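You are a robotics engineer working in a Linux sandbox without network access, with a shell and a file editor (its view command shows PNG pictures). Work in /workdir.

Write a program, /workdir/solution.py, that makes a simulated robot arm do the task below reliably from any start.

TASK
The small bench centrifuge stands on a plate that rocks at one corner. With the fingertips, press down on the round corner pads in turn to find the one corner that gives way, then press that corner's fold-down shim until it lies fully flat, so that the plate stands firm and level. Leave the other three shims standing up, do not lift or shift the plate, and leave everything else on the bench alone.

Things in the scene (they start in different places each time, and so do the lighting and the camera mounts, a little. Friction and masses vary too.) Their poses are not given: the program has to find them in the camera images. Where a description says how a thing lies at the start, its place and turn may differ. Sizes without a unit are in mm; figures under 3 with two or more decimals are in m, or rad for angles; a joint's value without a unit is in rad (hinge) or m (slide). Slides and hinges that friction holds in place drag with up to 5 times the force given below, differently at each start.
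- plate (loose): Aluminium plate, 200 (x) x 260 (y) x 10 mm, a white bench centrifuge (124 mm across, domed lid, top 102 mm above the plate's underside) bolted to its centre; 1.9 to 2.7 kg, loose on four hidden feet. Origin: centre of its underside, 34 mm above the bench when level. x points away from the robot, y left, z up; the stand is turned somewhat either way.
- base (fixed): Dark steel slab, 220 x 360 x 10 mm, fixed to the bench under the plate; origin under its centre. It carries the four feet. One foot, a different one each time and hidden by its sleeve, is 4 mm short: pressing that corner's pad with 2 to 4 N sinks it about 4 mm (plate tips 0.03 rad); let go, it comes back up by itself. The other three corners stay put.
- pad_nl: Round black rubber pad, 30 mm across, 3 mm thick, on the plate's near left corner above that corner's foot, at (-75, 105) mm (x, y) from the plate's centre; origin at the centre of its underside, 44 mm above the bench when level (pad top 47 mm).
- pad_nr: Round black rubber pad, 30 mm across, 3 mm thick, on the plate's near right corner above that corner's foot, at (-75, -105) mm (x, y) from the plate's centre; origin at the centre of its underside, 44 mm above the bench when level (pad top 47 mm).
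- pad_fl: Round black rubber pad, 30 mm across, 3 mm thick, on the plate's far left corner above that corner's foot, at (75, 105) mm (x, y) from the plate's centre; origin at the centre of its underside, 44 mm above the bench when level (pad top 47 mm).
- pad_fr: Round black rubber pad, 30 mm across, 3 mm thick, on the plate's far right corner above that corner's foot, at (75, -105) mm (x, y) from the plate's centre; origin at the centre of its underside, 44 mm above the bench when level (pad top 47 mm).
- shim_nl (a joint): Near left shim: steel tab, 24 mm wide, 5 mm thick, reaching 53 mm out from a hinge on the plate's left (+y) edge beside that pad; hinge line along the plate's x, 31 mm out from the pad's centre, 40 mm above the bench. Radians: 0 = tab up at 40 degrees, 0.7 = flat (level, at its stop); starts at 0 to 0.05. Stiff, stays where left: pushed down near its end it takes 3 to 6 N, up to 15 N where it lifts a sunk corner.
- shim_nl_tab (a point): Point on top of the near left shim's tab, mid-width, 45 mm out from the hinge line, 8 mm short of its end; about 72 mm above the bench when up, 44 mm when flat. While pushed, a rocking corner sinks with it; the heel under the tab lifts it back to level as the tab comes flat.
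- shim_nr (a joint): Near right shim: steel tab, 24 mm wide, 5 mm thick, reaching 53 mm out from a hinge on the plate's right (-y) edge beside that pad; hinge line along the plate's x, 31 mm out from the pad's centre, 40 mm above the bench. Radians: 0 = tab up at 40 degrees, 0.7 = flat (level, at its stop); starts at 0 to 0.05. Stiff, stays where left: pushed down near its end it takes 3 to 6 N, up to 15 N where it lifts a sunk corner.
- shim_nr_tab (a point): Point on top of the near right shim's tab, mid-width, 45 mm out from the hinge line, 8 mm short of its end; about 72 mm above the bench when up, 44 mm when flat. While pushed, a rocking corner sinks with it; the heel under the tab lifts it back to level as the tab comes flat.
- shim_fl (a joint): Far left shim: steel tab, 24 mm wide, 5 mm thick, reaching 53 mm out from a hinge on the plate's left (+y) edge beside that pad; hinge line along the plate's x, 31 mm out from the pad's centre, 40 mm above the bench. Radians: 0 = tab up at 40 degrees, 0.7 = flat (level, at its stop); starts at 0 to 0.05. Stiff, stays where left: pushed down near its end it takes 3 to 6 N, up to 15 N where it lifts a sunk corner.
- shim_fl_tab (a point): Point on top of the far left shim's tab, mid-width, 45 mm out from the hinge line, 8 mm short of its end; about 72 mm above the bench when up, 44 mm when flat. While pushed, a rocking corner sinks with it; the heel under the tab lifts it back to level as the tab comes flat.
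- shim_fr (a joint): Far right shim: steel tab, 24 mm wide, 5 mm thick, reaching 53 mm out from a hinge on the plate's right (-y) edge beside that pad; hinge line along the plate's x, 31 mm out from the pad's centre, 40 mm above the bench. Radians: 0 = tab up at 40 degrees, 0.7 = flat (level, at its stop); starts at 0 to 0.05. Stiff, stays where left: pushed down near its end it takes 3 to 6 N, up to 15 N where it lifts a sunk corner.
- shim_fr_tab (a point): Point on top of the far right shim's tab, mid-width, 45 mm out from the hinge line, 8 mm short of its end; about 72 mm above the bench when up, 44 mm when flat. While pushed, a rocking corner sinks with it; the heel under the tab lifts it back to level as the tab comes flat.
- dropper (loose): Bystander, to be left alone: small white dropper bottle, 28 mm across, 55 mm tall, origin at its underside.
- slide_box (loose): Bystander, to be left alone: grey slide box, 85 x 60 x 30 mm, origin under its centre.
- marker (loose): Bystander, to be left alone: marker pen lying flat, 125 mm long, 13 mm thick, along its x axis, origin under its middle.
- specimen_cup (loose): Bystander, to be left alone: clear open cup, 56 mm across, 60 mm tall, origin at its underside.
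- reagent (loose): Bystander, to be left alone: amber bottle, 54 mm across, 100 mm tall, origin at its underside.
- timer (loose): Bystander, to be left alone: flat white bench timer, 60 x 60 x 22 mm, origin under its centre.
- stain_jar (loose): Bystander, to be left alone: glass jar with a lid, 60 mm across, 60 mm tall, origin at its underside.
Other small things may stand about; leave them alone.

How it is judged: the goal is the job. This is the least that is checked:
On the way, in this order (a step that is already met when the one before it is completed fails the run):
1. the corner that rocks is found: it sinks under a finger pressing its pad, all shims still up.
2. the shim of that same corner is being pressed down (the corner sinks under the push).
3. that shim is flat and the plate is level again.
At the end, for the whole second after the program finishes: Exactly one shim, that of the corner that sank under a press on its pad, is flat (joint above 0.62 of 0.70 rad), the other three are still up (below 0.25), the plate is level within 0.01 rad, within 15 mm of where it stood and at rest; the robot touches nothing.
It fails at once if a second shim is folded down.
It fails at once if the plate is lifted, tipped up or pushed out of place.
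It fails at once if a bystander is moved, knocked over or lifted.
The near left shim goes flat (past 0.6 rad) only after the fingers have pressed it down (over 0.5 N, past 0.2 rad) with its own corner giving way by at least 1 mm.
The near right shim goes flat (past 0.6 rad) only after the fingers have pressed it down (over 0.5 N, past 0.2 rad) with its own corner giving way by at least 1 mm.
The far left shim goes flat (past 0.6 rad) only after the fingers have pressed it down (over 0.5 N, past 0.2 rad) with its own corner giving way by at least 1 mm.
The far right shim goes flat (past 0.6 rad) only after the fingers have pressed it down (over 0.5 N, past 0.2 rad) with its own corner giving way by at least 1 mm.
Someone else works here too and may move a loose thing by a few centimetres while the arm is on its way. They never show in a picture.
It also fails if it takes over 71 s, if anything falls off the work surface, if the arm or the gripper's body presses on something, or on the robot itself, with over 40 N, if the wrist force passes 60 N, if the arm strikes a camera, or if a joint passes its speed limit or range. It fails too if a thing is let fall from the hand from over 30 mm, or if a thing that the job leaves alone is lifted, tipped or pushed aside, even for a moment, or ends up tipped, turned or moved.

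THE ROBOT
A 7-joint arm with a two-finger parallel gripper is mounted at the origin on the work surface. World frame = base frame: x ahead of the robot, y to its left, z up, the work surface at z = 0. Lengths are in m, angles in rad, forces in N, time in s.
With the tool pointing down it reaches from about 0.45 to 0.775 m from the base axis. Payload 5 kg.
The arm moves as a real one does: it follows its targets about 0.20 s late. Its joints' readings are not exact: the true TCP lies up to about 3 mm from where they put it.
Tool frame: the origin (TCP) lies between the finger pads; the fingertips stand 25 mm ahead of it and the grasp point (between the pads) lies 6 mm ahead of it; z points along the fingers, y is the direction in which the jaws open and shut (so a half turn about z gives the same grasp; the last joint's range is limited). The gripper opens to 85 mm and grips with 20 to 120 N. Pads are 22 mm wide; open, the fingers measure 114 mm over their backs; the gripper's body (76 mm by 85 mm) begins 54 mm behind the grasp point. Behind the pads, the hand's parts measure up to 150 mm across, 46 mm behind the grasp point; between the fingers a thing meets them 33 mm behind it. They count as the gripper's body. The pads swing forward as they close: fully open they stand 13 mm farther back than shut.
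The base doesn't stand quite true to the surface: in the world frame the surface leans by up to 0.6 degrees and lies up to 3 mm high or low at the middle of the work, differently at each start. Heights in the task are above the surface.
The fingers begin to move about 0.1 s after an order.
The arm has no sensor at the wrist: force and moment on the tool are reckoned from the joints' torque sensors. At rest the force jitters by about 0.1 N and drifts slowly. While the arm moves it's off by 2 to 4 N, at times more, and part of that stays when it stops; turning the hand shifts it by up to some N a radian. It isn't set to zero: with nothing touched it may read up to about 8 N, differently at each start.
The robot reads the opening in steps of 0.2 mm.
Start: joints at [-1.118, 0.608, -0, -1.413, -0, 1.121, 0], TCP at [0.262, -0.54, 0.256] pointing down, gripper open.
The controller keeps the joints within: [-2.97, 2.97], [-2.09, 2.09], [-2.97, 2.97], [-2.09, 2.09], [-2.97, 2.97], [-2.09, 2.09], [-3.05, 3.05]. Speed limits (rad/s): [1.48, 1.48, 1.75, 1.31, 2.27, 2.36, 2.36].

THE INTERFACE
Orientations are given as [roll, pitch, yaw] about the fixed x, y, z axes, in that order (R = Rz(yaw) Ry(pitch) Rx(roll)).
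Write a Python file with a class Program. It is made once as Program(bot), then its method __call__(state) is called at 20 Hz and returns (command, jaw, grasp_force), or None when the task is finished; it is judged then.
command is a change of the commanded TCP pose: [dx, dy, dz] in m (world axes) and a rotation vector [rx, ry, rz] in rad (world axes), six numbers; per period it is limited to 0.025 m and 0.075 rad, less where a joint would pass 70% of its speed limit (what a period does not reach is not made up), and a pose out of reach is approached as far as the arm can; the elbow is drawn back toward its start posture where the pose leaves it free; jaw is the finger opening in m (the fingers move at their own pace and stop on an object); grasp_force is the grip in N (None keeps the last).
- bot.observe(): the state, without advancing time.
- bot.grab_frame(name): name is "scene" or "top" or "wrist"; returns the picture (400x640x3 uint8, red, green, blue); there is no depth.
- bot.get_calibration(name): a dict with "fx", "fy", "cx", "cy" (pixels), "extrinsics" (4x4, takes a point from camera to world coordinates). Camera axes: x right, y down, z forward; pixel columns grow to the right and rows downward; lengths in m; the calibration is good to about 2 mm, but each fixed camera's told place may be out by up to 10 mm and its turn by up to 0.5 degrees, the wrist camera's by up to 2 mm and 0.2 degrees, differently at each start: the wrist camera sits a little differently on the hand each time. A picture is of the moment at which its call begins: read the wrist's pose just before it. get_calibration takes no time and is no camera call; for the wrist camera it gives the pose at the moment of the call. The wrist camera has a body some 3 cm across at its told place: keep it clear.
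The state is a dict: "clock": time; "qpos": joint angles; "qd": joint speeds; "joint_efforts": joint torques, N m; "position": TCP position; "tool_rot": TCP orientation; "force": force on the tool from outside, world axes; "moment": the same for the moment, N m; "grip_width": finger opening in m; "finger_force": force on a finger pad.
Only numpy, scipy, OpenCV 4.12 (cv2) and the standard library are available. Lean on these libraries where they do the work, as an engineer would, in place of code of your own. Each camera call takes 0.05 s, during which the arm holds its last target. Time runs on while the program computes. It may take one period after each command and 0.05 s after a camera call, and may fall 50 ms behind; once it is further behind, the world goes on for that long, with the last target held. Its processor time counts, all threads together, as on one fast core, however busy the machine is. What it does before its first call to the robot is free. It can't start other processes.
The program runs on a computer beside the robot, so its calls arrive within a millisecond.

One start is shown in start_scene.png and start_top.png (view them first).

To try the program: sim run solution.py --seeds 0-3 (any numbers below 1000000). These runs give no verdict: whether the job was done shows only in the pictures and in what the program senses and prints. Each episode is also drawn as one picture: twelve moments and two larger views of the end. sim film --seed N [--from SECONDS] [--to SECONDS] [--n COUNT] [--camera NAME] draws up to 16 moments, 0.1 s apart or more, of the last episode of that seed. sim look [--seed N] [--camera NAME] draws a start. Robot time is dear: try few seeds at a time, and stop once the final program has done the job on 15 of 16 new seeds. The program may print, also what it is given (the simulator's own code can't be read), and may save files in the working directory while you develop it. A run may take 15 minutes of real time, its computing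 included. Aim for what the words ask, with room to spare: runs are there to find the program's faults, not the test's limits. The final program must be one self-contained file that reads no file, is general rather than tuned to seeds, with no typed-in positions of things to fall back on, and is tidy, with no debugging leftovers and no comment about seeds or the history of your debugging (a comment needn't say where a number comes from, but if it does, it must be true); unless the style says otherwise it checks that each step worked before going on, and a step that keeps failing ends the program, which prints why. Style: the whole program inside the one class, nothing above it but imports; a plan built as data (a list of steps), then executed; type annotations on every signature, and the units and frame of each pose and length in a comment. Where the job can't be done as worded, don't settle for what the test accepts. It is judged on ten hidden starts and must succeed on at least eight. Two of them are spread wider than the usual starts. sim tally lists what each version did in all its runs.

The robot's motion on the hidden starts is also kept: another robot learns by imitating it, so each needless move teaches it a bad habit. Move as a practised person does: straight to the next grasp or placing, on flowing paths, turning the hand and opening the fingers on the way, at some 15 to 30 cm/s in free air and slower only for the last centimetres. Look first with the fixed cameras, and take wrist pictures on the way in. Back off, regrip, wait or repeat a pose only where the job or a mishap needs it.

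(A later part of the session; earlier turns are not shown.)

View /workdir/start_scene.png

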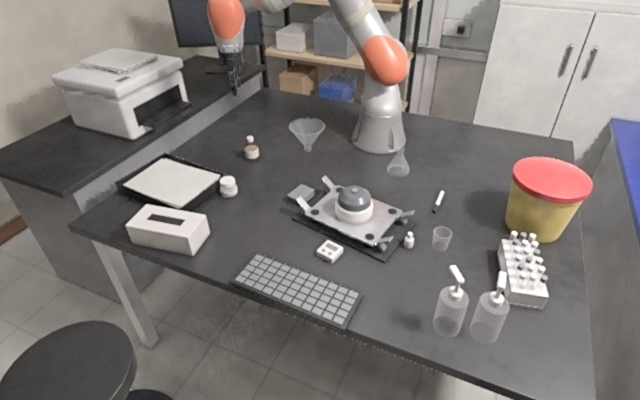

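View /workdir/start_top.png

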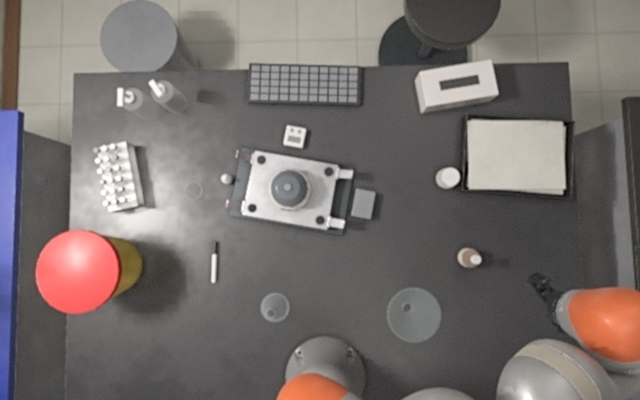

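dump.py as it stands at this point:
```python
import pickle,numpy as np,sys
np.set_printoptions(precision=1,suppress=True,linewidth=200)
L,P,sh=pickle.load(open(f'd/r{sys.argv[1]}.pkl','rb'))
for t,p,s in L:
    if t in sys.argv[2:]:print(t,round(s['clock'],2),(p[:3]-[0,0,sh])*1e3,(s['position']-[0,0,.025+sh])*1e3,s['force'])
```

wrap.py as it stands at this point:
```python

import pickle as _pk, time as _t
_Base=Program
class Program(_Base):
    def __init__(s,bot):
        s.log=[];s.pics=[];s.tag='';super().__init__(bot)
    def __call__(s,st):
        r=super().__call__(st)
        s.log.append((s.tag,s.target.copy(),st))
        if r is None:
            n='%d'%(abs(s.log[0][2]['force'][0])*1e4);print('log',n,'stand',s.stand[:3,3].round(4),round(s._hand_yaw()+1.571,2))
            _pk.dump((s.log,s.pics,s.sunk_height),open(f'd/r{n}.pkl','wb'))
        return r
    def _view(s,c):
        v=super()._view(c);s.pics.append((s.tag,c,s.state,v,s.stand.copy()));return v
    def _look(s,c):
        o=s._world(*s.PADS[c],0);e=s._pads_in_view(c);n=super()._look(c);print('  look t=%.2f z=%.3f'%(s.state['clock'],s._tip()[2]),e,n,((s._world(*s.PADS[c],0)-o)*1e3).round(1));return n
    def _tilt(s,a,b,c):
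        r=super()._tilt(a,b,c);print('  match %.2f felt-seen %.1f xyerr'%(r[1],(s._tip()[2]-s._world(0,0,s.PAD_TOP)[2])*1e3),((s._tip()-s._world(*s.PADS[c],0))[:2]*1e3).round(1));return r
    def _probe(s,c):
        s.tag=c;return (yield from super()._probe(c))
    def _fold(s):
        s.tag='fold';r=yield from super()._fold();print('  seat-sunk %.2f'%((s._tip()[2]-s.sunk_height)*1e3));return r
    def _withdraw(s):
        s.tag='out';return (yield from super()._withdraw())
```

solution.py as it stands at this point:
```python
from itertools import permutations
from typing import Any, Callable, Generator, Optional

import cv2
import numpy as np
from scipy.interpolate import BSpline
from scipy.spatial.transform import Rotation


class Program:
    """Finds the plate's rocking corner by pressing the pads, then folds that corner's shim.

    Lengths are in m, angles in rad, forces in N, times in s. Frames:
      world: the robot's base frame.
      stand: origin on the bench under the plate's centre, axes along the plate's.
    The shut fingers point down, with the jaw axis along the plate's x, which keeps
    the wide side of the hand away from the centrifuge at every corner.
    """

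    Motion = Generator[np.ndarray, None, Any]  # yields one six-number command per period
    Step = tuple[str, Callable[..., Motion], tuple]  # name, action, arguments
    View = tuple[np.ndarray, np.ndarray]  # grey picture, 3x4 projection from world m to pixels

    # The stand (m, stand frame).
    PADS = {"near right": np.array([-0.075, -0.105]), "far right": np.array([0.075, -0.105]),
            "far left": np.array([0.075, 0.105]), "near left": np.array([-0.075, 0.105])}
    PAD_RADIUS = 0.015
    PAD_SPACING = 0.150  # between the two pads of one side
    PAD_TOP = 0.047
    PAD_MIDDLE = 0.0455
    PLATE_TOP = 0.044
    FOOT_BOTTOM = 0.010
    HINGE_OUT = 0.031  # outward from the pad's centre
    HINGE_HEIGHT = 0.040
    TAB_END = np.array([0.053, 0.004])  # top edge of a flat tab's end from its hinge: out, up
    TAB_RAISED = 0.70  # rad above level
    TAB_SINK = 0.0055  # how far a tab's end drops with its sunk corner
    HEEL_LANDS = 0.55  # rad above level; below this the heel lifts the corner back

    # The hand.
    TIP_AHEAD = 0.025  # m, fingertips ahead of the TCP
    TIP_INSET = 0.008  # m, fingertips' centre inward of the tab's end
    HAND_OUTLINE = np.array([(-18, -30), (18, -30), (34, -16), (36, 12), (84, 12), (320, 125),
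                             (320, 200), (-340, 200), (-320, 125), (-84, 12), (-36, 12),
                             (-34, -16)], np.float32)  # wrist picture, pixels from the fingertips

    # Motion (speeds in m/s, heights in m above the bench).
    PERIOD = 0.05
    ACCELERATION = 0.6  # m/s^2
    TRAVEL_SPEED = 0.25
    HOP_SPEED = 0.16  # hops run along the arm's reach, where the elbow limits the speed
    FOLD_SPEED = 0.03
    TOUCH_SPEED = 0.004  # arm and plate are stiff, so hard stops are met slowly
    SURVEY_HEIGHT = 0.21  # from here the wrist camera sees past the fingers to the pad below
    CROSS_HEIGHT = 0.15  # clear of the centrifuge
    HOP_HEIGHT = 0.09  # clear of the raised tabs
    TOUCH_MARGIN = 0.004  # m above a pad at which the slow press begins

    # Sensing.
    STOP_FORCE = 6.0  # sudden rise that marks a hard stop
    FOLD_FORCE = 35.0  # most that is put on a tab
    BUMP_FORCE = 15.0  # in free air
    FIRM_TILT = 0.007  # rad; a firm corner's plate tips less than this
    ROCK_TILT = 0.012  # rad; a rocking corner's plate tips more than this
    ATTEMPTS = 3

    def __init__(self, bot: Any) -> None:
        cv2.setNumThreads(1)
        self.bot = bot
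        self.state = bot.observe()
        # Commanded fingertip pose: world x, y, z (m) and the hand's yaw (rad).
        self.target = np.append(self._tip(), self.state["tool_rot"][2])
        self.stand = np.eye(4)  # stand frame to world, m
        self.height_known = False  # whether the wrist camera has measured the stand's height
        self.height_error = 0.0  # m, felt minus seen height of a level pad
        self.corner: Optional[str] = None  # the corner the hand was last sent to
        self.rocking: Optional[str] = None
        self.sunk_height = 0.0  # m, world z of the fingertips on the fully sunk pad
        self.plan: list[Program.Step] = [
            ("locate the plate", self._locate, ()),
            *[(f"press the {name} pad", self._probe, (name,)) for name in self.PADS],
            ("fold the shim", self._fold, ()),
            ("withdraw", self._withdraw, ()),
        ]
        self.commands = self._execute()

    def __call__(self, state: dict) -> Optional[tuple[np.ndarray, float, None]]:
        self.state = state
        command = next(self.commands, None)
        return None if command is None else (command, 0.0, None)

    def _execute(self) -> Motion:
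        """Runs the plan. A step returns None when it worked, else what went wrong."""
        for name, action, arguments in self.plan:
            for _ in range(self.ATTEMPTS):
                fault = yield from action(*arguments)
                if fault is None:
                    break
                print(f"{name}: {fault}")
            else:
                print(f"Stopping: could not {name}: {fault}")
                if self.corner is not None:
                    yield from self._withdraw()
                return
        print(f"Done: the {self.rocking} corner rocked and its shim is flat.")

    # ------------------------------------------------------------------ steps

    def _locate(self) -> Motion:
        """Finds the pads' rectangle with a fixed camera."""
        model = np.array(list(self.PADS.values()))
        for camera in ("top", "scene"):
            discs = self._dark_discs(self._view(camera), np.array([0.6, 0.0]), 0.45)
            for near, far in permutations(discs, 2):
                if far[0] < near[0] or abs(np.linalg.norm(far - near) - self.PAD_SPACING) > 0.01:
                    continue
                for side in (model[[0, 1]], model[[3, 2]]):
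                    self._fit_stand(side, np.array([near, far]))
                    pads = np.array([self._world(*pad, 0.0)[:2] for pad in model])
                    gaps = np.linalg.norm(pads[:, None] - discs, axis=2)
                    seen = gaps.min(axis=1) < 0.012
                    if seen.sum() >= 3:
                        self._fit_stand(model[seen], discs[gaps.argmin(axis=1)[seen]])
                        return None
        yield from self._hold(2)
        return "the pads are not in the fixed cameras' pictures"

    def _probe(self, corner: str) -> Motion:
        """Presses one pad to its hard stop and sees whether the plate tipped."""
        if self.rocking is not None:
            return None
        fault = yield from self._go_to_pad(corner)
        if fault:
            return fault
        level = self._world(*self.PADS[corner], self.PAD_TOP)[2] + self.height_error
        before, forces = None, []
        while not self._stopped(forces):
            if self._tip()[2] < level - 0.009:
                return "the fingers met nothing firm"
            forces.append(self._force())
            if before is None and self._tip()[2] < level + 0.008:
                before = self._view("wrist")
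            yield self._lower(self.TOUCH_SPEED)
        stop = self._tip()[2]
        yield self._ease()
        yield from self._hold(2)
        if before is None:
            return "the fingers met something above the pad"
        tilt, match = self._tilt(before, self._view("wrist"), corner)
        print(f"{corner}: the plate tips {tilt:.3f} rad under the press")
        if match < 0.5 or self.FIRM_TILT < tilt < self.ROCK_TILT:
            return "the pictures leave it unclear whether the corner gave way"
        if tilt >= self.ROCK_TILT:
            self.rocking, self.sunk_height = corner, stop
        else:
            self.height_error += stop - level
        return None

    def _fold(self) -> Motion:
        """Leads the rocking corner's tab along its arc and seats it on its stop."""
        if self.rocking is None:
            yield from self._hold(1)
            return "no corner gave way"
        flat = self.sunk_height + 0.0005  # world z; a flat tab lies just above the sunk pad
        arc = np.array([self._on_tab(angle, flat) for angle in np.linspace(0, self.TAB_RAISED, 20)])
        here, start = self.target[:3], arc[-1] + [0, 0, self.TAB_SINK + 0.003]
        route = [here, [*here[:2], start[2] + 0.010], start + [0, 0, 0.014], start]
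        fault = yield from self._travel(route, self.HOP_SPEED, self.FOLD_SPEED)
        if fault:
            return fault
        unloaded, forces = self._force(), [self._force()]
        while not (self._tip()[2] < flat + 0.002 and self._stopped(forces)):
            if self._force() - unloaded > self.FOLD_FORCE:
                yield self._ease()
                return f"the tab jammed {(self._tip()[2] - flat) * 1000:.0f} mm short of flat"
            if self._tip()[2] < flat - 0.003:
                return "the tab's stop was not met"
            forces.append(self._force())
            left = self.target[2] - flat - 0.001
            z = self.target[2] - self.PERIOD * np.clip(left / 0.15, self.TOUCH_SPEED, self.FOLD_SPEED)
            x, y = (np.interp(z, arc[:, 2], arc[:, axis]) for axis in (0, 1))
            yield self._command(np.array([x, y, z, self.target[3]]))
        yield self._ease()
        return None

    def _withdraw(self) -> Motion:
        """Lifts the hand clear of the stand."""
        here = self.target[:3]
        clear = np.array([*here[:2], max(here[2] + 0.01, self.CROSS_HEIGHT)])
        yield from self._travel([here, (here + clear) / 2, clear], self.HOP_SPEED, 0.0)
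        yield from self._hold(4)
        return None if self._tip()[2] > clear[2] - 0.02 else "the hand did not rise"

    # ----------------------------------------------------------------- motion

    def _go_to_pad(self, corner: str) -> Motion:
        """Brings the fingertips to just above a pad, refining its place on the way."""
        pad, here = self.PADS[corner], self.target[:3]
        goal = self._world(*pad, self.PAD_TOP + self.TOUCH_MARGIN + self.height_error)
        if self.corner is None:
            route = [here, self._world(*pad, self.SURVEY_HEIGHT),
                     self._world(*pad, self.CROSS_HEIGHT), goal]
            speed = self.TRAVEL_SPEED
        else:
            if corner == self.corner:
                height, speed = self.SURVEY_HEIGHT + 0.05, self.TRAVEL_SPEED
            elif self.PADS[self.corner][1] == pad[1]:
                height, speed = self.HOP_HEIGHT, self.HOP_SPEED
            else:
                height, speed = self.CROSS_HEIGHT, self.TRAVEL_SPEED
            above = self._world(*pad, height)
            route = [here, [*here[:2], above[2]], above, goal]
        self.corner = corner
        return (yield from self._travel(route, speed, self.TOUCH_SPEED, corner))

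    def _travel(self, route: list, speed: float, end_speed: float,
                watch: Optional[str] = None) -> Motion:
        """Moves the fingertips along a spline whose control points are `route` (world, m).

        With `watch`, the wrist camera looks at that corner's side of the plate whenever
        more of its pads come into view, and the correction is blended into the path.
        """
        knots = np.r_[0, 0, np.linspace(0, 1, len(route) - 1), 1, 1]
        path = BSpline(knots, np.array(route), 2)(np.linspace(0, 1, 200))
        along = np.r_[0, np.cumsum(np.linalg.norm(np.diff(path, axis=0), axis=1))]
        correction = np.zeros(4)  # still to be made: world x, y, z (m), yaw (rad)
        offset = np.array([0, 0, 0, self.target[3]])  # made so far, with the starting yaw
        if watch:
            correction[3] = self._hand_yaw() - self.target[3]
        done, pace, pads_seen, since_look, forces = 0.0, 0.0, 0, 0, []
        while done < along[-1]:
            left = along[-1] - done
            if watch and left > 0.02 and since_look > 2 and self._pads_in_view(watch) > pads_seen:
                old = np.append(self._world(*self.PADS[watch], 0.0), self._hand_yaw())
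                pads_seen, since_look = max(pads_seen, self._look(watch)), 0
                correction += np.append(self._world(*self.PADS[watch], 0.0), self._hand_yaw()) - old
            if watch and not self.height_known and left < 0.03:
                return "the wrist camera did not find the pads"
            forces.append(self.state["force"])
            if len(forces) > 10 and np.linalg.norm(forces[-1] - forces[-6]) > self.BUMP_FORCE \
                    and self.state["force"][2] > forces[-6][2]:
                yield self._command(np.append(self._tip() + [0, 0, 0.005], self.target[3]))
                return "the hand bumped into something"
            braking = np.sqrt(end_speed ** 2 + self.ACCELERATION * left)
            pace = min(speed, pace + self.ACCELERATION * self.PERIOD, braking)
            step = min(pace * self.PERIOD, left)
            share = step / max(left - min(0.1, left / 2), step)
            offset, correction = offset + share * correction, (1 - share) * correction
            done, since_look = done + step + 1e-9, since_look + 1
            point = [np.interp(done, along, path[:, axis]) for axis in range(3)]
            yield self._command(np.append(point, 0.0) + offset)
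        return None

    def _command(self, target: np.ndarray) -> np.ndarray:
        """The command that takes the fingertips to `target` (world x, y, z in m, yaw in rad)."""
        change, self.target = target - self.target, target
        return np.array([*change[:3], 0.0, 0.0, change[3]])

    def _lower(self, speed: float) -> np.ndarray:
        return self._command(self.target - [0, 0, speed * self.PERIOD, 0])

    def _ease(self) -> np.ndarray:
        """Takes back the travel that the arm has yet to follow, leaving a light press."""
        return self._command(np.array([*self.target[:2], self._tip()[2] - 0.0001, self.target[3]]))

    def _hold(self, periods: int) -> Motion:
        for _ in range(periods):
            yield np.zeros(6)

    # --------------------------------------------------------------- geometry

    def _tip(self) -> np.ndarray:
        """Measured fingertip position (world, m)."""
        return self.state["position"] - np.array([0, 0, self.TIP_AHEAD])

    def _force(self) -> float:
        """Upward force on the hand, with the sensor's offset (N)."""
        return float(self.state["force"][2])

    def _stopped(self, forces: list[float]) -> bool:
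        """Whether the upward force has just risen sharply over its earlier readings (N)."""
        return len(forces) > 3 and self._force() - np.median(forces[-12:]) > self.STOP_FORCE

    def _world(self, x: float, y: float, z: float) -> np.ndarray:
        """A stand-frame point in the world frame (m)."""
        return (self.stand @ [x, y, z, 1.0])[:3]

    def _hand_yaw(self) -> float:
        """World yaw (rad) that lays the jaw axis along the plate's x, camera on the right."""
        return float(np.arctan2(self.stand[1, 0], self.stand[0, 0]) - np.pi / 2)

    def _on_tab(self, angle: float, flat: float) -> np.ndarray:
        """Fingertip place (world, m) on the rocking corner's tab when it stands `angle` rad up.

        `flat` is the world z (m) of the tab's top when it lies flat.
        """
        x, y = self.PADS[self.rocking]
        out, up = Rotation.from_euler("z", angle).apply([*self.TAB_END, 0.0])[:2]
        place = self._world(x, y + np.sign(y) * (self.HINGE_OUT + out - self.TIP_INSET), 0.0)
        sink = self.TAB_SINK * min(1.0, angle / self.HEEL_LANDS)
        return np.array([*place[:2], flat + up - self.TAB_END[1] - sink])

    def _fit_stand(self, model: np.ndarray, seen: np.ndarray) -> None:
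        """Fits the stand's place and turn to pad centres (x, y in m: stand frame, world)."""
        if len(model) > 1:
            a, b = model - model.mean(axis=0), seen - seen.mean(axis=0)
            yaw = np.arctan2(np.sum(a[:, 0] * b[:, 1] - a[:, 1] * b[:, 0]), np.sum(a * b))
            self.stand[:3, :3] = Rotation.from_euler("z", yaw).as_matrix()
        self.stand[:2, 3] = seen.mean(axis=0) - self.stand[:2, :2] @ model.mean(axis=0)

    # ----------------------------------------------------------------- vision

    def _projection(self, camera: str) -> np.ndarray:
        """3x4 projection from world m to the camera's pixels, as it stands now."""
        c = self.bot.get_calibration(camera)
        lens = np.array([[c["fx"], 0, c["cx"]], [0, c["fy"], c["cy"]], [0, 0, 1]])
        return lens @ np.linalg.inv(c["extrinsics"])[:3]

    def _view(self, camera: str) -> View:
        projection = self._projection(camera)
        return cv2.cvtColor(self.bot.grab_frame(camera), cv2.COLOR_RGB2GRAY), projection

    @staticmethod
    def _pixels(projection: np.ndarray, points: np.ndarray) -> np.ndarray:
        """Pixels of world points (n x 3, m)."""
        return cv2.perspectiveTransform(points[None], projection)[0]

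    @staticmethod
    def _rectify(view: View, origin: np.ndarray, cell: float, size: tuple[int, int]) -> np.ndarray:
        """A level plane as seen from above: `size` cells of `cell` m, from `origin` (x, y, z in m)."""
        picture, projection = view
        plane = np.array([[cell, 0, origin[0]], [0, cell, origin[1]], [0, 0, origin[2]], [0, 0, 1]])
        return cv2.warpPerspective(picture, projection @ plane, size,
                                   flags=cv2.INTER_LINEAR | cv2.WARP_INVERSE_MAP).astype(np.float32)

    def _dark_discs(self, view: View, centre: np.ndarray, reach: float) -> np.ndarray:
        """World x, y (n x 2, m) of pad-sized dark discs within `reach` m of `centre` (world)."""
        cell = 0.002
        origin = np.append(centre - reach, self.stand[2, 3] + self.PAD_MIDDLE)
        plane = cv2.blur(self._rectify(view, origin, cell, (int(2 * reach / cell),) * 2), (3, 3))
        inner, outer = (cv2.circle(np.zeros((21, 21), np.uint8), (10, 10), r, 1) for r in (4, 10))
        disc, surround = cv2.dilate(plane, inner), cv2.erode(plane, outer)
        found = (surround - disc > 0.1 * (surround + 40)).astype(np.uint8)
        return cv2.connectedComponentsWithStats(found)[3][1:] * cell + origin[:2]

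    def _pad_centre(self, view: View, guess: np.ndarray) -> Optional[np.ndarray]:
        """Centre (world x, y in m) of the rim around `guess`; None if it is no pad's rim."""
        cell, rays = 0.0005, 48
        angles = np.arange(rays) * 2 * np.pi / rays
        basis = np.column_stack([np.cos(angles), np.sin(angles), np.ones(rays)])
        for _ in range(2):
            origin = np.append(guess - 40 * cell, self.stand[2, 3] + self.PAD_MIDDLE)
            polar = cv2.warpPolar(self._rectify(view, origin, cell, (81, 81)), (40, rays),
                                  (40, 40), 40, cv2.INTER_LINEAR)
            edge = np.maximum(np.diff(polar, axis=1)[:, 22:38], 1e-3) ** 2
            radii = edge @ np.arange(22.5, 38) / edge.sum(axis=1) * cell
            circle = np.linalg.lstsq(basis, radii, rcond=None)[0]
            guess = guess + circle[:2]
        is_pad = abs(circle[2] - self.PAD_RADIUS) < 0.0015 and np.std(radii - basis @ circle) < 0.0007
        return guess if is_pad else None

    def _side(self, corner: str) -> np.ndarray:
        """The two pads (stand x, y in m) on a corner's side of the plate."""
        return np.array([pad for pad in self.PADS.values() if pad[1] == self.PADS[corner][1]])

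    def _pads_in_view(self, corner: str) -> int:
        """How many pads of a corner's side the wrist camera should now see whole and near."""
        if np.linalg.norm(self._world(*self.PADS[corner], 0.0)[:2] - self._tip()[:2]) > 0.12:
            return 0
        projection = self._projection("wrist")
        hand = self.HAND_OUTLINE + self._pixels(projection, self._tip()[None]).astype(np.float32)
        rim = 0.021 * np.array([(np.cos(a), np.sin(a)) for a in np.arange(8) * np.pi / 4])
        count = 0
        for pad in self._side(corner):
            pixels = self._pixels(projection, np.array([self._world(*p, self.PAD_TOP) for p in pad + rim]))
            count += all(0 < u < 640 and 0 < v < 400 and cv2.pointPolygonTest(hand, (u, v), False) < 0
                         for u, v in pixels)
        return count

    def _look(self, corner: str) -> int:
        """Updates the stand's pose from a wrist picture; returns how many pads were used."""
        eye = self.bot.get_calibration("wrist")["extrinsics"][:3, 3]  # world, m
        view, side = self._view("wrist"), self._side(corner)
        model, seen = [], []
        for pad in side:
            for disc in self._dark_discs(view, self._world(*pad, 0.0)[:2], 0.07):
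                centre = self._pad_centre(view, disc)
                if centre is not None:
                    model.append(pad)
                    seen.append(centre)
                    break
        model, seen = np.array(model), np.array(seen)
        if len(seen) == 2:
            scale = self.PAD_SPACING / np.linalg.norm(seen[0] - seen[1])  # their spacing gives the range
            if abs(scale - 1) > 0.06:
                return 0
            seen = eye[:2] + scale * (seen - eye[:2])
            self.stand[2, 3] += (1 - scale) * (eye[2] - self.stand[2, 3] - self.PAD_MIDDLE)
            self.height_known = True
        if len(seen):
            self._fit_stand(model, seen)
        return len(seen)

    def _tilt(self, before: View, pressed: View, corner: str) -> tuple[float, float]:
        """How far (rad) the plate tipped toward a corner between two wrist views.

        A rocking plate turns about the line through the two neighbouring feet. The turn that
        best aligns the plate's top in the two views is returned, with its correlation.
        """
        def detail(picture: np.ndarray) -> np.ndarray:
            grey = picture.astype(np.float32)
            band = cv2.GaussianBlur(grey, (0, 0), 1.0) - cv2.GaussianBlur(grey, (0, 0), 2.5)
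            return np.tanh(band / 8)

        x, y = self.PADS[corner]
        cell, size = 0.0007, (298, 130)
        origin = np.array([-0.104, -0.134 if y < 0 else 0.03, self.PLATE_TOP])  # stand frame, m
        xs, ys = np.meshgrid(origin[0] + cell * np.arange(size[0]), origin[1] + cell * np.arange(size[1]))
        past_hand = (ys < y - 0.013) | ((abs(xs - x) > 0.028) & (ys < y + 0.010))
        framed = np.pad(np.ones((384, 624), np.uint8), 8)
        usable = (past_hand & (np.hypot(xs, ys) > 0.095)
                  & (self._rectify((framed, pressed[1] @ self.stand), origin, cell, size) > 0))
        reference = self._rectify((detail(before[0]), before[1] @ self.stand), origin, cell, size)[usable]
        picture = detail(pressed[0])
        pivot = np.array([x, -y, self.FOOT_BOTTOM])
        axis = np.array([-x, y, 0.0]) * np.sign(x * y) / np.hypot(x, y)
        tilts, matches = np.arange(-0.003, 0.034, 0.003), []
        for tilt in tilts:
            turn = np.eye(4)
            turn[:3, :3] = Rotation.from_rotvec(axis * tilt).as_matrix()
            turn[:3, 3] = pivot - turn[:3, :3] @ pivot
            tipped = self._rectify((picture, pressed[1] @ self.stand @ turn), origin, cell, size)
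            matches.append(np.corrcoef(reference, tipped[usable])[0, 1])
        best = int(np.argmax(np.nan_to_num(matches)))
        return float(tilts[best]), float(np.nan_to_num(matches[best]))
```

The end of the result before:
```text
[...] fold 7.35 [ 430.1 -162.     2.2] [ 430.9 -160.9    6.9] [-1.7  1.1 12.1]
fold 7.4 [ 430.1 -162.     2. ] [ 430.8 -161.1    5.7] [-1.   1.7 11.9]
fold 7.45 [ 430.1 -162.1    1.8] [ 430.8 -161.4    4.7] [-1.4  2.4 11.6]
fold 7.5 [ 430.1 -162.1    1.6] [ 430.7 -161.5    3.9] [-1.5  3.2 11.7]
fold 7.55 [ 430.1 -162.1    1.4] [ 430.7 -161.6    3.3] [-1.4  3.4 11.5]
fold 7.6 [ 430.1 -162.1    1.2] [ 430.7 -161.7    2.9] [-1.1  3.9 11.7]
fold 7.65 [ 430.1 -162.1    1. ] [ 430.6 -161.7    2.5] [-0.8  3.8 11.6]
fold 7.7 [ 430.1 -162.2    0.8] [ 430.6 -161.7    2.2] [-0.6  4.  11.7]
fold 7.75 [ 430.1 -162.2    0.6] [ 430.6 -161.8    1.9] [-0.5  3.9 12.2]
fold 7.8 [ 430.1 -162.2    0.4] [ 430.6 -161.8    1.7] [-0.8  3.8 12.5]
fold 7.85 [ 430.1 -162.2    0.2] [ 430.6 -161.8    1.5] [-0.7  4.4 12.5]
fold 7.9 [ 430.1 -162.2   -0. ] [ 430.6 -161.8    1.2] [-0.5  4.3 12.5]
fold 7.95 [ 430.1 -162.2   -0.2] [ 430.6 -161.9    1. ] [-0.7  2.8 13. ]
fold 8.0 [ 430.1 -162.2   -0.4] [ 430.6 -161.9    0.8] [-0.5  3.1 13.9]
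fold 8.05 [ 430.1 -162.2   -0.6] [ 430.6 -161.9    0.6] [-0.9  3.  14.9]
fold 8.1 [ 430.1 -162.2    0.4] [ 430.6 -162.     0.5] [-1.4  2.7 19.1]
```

```bash
cd /workdir; python3 - <<'E'
s=open('solution.py').read()
def rep(a,b):
    global s
    assert a in s,a
    s=s.replace(a,b)
rep('''    TOUCH_MARGIN = 0.004  # m above a pad at which the slow press begins
''','''    SEEN_MARGIN = 0.0065  # m above a pad at which the slow press begins, before any was felt
    FELT_MARGIN = 0.004  # the same, once the plate's height has been felt
''')
rep('''        self.height_error = 0.0  # m, felt minus seen height of a level pad
''','''        self.margin = self.SEEN_MARGIN
''')
rep("FOLD_FORCE = 35.0","FOLD_FORCE = 40.0")
a=s.index("        level = self._world(*self.PADS[corner], self.PAD_TOP)");b=s.index("    def _fold")
s=s[:a]+'''        pad = self._world(*self.PADS[corner], self.PAD_TOP)
        before, forces = None, []
        while not self._stopped(forces):
            if self._tip()[2] < pad[2] - self.margin - self.PAD_SINK - 0.002:
                return "the fingers met nothing firm"
            forces.append(self._force())
            if before is None and self._tip()[2] < pad[2] + self.margin + 0.003:
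                before = self._view("wrist")
            yield self._command(self.target - [0, 0, self.TOUCH_SPEED * self.PERIOD, 0])
        stop = self._tip()  # world, m
        yield self._ease()
        yield from self._hold(2)
        if before is None or np.linalg.norm(stop[:2] - pad[:2]) > self.PAD_RADIUS / 2:
            return "the fingers stopped off the pad"
        if self._force() - np.median(forces[-12:]) < self.STOP_FORCE / 3:
            return "the press did not hold"
        felt = self.stand.copy()
        felt[2, 3] = stop[2] - self.PAD_TOP
        tilt, match = self._tilt(before, self._view("wrist"), felt, corner)
        print(f"{corner}: the plate tips {tilt:.3f} rad under the press")
        if match < 0.5 or self.FIRM_TILT < tilt < self.ROCK_TILT:
            return "the pictures leave it unclear whether the corner gave way"
        if tilt >= self.ROCK_TILT:
            self.rocking, self.sunk_height = corner, stop[2]
        else:
            self.stand, self.margin = felt, self.FELT_MARGIN
        return None

'''+s[b:]
rep('''    PAD_MIDDLE =''','''    PAD_SINK = 0.004
    PAD_MIDDLE =''')
rep("self.PAD_TOP + self.TOUCH_MARGIN + self.height_error","self.PAD_TOP + self.margin")
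rep('''    def _lower(self, speed: float) -> np.ndarray:
        return self._command(self.target - [0, 0, speed * self.PERIOD, 0])

''','')
rep('''            self.stand[2, 3] += (1 - scale) * (eye[2] - self.stand[2, 3] - self.PAD_MIDDLE)
            self.height_known = True
''','''            if not self.height_known:
                self.stand[2, 3] += (1 - scale) * (eye[2] - self.stand[2, 3] - self.PAD_MIDDLE)
                self.height_known = True
''')
rep("pressed: View, corner: str) -> tuple[float, float]:","pressed: View, stand: np.ndarray,\n              corner: str) -> tuple[float, float]:")
rep("is returned, with its correlation.\n","is returned, with its correlation.\n        `stand` takes the stand frame to the world frame (m).\n")
rep("[1] @ self.stand","[1] @ stand")
rep("ROCK_TILT = 0.012","ROCK_TILT = 0.011")
rep("np.arange(-0.003, 0.034, 0.003)","np.arange(-1, 12) * 0.003")
open('solution.py','w').write(s)
w=open('wrap.py').read().replace("def _tilt(s,a,b,c)","def _tilt(s,a,b,f,c)").replace("_tilt(a,b,c)","_tilt(a,b,f,c)")
open('wrap.py','w').write(w)
E
cat > clr.py <<'E'
import pickle,numpy as np,sys
for n in sys.argv[1:]:
    L,P,sh=pickle.load(open(f'd/r{n}.pkl','rb'));T=np.linalg.inv(P[-1][4]);best={}
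    for t,p,s in L:
        q=(T@np.r_[s['position']-[0,0,.025],1])[:3]*1e3
        for h,wx,wy in((0,9,11),(20,16,11),(35,35,20),(50,64,20),(73,70,43)):
            r=np.hypot(max(abs(q[0])-wx,0),max(abs(q[1])-wy,0));z=q[2]+h
            d=min(np.hypot(max(r-R,0),max(z-Z,0)) for R,Z in((62,105),(52,122),(40,130),(13,136)))
            if d<best.get(t,(999,))[0]:best[t]=(round(d),h)
    print(n,best)
E
python3 clr.py 10495; python3 dump.py 10495 "far left" | tail -32
for i in $(seq 100 123); do sim look --seed $i --camera top; done | tail -2; ls pics
```

```text
10495 {'near right': (11, 73), 'far right': (9, 73), 'far left': (9, 73), 'near left': (9, 73), 'fold': (9, 73), 'out': (10, 73)}
far left 9.85 [580.5 224.   12.9] [582.2 220.7  36.8] [ 0.4  0.8 -0.3]
far left 9.9 [580.5 224.   10.7] [581.6 221.8  30.9] [0.5 0.2 0.2]
far left 9.95 [580.5 224.    9.6] [581.2 222.6  25.7] [0.9 0.4 1.3]
far left 10.0 [580.5 224.    9.4] [581.  223.1  21.3] [0.8 0.6 0.9]
far left 10.05 [580.5 224.    9.2] [580.8 223.4  17.6] [0.6 1.1 0.4]
far left 10.1 [580.5 224.    9. ] [580.6 223.6  14.9] [1.2 1.3 0.1]
far left 10.15 [580.5 224.    8.8] [580.5 223.8  12.9] [0.8 0.6 0.7]
far left 10.25 [580.5 224.    8.6] [580.5 223.9  10.7] [0.6 0.1 0.5]
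far left 10.3 [580.5 224.    8.4] [580.5 224.   10. ] [ 0.7 -0.1  0.9]
far left 10.35 [580.5 224.    8.2] [580.5 224.    9.6] [ 0.6 -0.1  0.6]
far left 10.4 [580.5 224.    8. ] [580.5 224.    9.2] [0.5 0.2 0.4]
far left 10.45 [580.5 224.    7.8] [580.5 224.    8.9] [0.2 0.2 0.6]
far left 10.5 [580.5 224.    7.6] [580.5 224.    8.7] [0.1 0.2 1.1]
far left 10.55 [580.5 224.    7.4] [580.5 224.    8.5] [0.2 0.3 0.6]
far left 10.6 [580.5 224.    7.2] [580.5 224.    8.2] [0.2 0.6 0.7]
far left 10.65 [580.5 224.    7. ] [580.5 224.    8. ] [0.  0.5 0.3]
far left 10.7 [580.5 224.    6.8] [580.5 224.    7.8] [0.3 0.2 0.6]
far left 10.75 [580.5 224.    6.6] [580.5 224.    7.6] [0.4 0.1 0.3]
far left 10.8 [580.5 224.    6.4] [580.5 224.    7.4] [0.3 0.4 0.6]
far left 10.85 [580.5 224.    6.2] [580.5 224.    7.2] [0.4 0.3 0.6]
far left 10.9 [580.5 224.    6. ] [580.5 224.    7. ] [0.3 0.2 0.5]
far left 10.95 [580.5 224.    5.8] [580.5 224.    6.8] [0.1 0.6 0.5]
far left 11.0 [580.5 224.    5.6] [580.5 224.    6.6] [0.5 0.4 0.8]
far left 11.05 [580.5 224.    5.4] [580.5 224.    6.4] [0.3 0.4 0.8]
far left 11.1 [580.5 224.    5.2] [580.5 224.    6.2] [0.5 0.3 0.7]
far left 11.15 [580.5 224.    5. ] [580.5 224.    6. ] [0.6 0.1 0.8]
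far left 11.2 [580.5 224.    4.8] [580.5 224.    5.8] [0.4 0.5 0.7]
far left 11.25 [580.5 224.    4.6] [580.5 224.    5.6] [0.1 0.4 0.6]
far left 11.3 [580.5 224.    4.4] [580.5 224.    5.4] [0.3 0.1 0.7]
far left 11.35 [580.5 224.    5.2] [580.5 224.1   5.3] [-1.2 -0.1  6.8]
far left 11.4 [580.5 224.    5.2] [580.5 224.1   5.2] [-2.3 -0.6 11.4]
far left 11.45 [580.5 224.    5.2] [580.5 224.1   5.2] [-2.8 -0.5 11.5]
picture: /workdir/pics/look_23.png
picture: /workdir/pics/look_24.png
film_10_0.png
film_10_1.png
film_12_0.png
film_12_1.png
film_16_1.png
film_16_2.png
film_16_3.png
film_16_4.png
look_1.png
look_10.png
look_11.png
look_12.png
look_13.png
look_14.png
look_15.png
look_16.png
look_17.png
look_18.png
look_19.png
look_2.png
look_20.png
look_21.png
look_22.png
look_23.png
look_24.png
look_3.png
look_4.png
look_5.png
look_6.png
look_7.png
look_8.png
look_9.png
part_0_0.png
```

```bash
cd /workdir; cat > t2.py <<'E'
import pickle,numpy as np,cv2,time
from solution import Program
D=pickle.load(open('d/c0.pkl','rb'));ims=[]
for i in range(1,25):
    im=cv2.imread(f'pics/look_{i}.png')
    class B:
        def observe(s):return D['st']
        def get_calibration(s,n):return D['top'][0]
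        def grab_frame(s,n):s.n=n;return np.ascontiguousarray(im[...,::-1])
    b=B();p=Program(b);t=time.time();r=list(p._locate());t=time.time()-t
    v=p._view('top');n=len(p._dark_discs(v,np.array([.6,0]),.45)) if 1 else 0
    print(i,im.shape,len(r),n,p.stand[:2,3].round(3),round(p._hand_yaw()+1.571,2),round(t,3))
    for u in p._pixels(v[1],np.array([p._world(*q,.047) for q in p.PADS.values()])):cv2.circle(im,tuple(int(round(x)) for x in u),2,(0,0,255),-1)
    ims.append(im[90:300,170:470])
cv2.imwrite('d/w.png',np.vstack([np.hstack(ims[i:i+6]) for i in range(0,24,6)]))
E
python3 t2.py
```

View /workdir/d/w.png

```text
1 (400, 640, 3) 0 6 [ 0.539 -0.077] -0.12 0.026
2 (400, 640, 3) 0 5 [0.598 0.073] 0.19 0.02
3 (400, 640, 3) 0 5 [0.581 0.047] 0.32 0.02
4 (400, 640, 3) 0 6 [ 0.624 -0.056] -0.2 0.02
5 (400, 640, 3) 0 5 [ 0.559 -0.026] -0.05 0.019
6 (400, 640, 3) 0 5 [0.58  0.024] 0.31 0.02
7 (400, 640, 3) 0 4 [ 0.613 -0.065] -0.12 0.02
8 (400, 640, 3) 0 5 [ 0.569 -0.013] -0.2 0.02
9 (400, 640, 3) 0 5 [0.561 0.078] -0.16 0.021
10 (400, 640, 3) 0 5 [0.53 0.16] 0.13 0.02
11 (400, 640, 3) 0 5 [ 0.517 -0.058] 0.13 0.02
12 (400, 640, 3) 0 5 [0.572 0.117] 0.38 0.021
13 (400, 640, 3) 0 5 [0.627 0.033] 0.01 0.021
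14 (400, 640, 3) 0 5 [ 0.595 -0.051] -0.29 0.021
15 (400, 640, 3) 0 4 [0.568 0.013] -0.06 0.021
16 (400, 640, 3) 0 4 [ 0.62  -0.005] 0.3 0.021
17 (400, 640, 3) 0 4 [ 0.598 -0.008] 0.1 0.02
18 (400, 640, 3) 0 4 [ 0.556 -0.126] -0.34 0.02
19 (400, 640, 3) 0 4 [ 0.578 -0.022] -0.11 0.021
20 (400, 640, 3) 0 6 [0.553 0.098] 0.22 0.02
21 (400, 640, 3) 0 5 [0.601 0.034] 0.18 0.021
22 (400, 640, 3) 0 5 [0.475 0.097] 0.24 0.02
23 (400, 640, 3) 0 5 [ 0.556 -0.066] 0.12 0.02
24 (400, 640, 3) 0 5 [ 0.553 -0.03 ] 0.15 0.021
```

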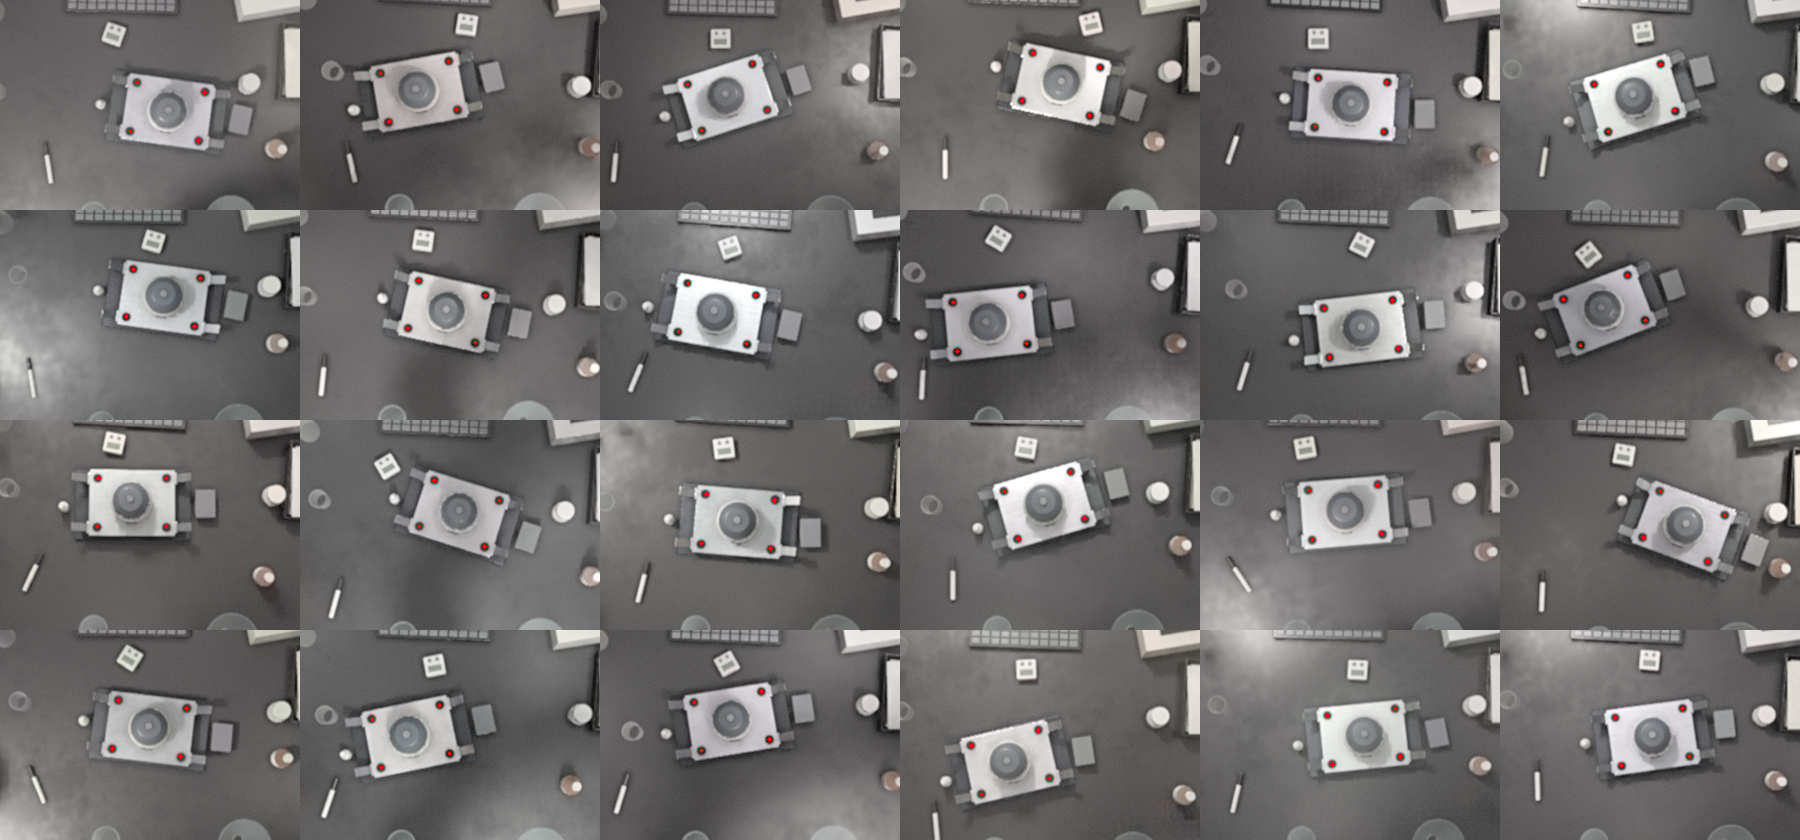

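```bash
cd /workdir; python3 - <<'E'
s=open('solution.py').read()
s=s.replace("np.array([0.6, 0.0]), 0.45)","*self.SEARCH_AREA)")
s=s.replace("    STOP_FORCE =","    SEARCH_AREA = (np.array([0.6, 0.0]), 0.45)  # middle of the arm's reach (world), half width; m\n    STOP_FORCE =",1)
open('solution.py','w').write(s)
E
cat solution.py wrap.py post.py > dev.py; sim run dev.py --seeds 121,109,117,103 || for s in 121 109 117 103; do sim run dev.py --seeds $s; done
```

```text
seed 121: ran (17.2 s)
  peaks (forces smoothed over 0.04 s; joint_speed as a share of its limit): {'wrist_N': 21.32, 'joint_speed': 0.39}
  printed:
      look t=2.10 z=0.206 1 1 [7.9 3.6 0. ]
      look t=2.65 z=0.171 2 2 [-0.9  0.7 -0.8]
      match 0.92 felt-seen 0.5 xyerr [0.1 0. ]
    near right: the plate tips 0.000 rad under the press
      look t=5.95 z=0.083 1 2 [0.  0.3 0. ]
      match 0.89 felt-seen -0.2 xyerr [0.1 0. ]
    far right: the plate tips 0.000 rad under the press
      look t=9.55 z=0.143 1 1 [-1.7  0.9  0. ]
      match 0.76 felt-seen -3.0 xyerr [0.2 0.2]
    far left: the plate tips 0.000 rad under the press
      look t=13.15 z=0.080 1 2 [-0.3 -1.5  0. ]
      match 0.92 felt-seen 3.7 xyerr [0.2 0.1]
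    near left: the plate tips 0.000 rad under the press
      seat-sunk 47.44
    fold the shim: no corner gave way
      seat-sunk 47.46
    fold the shim: no corner gave way
      seat-sunk 47.48
    fold the shim: no corner gave way
    Stopping: could not fold the shim: no corner gave way
    log 6140 stand [0.4818 0.0928 0.0005] 0.2
seed 109: ran (25.85 s)
  peaks (forces smoothed over 0.04 s; joint_speed as a share of its limit): {'wrist_N': 15.81, 'joint_speed': 0.39}
  printed:
      look t=2.35 z=0.204 1 1 [2.8 8.8 0. ]
    press the near right pad: the wrist camera did not find the pads
      look t=3.30 z=0.092 1 1 [-0.5  0.9  0. ]
      look t=3.85 z=0.151 2 2 [-1.2  1.5  1.2]
      match 0.97 felt-seen -0.2 xyerr [0. 0.]
    near right: the plate tips 0.000 rad under the press
      look t=8.05 z=0.084 1 2 [-0.1  0.6  0. ]
      match 0.96 felt-seen 0.2 xyerr [0.1 0. ]
    far right: the plate tips 0.000 rad under the press
      look t=11.55 z=0.145 1 1 [ 0.5 -0.7  0. ]
      match 0.76 felt-seen -5.6 xyerr [0.2 0.1]
    far left: the plate tips 0.012 rad under the press
      seat-sunk -0.55
      POST t=19.4
      look t=19.60 z=0.150 2 2 [-2.8  1.   0. ]
      match 0.92 felt-seen -2.2 xyerr [0. 0.]
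    far left: the plate tips 0.003 rad under the press
      POST None rocks still: None pad-sunk 3.4 shift [-2.7  1.  -2.2] turn 0.0002
    Done: the far left corner rocked and its shim is flat.
    log 2555 stand [ 0.505   0.1478 -0.0007] 0.12
seed 117: ran (24.15 s)
  peaks (forces smoothed over 0.04 s; joint_speed as a share of its limit): {'wrist_N': 24.26, 'joint_speed': 0.41}
  printed:
      look t=1.60 z=0.209 1 1 [  0.9 -14.3   0. ]
      look t=2.05 z=0.189 2 2 [ 1.7  2.2 -3.2]
      match 0.95 felt-seen 2.5 xyerr [ 0. -0.]
    near right: the plate tips 0.000 rad under the press
      look t=4.95 z=0.083 1 2 [0.1 0.8 0. ]
      match 0.94 felt-seen -0.5 xyerr [ 0.1 -0. ]
    far right: the plate tips 0.000 rad under the press
      look t=8.65 z=0.142 1 1 [-0.4  0.5  0. ]
      match 0.95 felt-seen 1.3 xyerr [ 0. -0.]
    far left: the plate tips 0.000 rad under the press
      look t=11.15 z=0.084 1 2 [-0.9  0.4  0. ]
      match 0.80 felt-seen -3.4 xyerr [-0.   0.2]
    near left: the plate tips 0.015 rad under the press
      seat-sunk 0.62
      POST t=18.4
      look t=18.50 z=0.150 2 2 [-0.9 -0.8  0. ]
      match 0.91 felt-seen 0.2 xyerr [0. 0.]
    near left: the plate tips 0.003 rad under the press
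      POST None rocks still: None pad-sunk 3.5 shift [-0.9 -0.8  0.3] turn -0.0001
    Done: the near left corner rocked and its shim is flat.
    log 4028 stand [ 5.527e-01 -1.126e-01  4.000e-04] -0.37
seed 103: ran (22.25 s)
  peaks (forces smoothed over 0.04 s; joint_speed as a share of its limit): {'wrist_N': 18.87, 'joint_speed': 0.43}
  printed:
      look t=1.85 z=0.207 1 2 [ -2.8 -19.3  -3.3]
      match 0.94 felt-seen -0.1 xyerr [ 0.1 -0. ]
    near right: the plate tips 0.000 rad under the press
      look t=5.80 z=0.080 1 2 [-0.5  1.   0. ]
      match 0.95 felt-seen 0.5 xyerr [ 0.1 -0. ]
    far right: the plate tips 0.000 rad under the press
      look t=9.25 z=0.140 1 1 [0.2 0.7 0. ]
      match 0.81 felt-seen -3.4 xyerr [0.2 0.1]
    far left: the plate tips 0.015 rad under the press
      seat-sunk 0.36
      POST t=16.4
      look t=16.55 z=0.150 2 2 [-1.4  0.3  0. ]
      match 0.94 felt-seen 0.2 xyerr [0.1 0. ]
    far left: the plate tips 0.000 rad under the press
      POST None rocks still: None pad-sunk 3.5 shift [-1.5  0.4  0.2] turn -0.0015
    Done: the far left corner rocked and its shim is flat.
    log 7612 stand [ 0.5843 -0.0616 -0.0026] -0.24
seed 103 drawn, picture: /workdir/pics/film_20_103.png
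seed 109 drawn, picture: /workdir/pics/film_20_109.png
seed 117 drawn, picture: /workdir/pics/film_20_117.png
seed 121 drawn, picture: /workdir/pics/film_20_121.png
4 run
```

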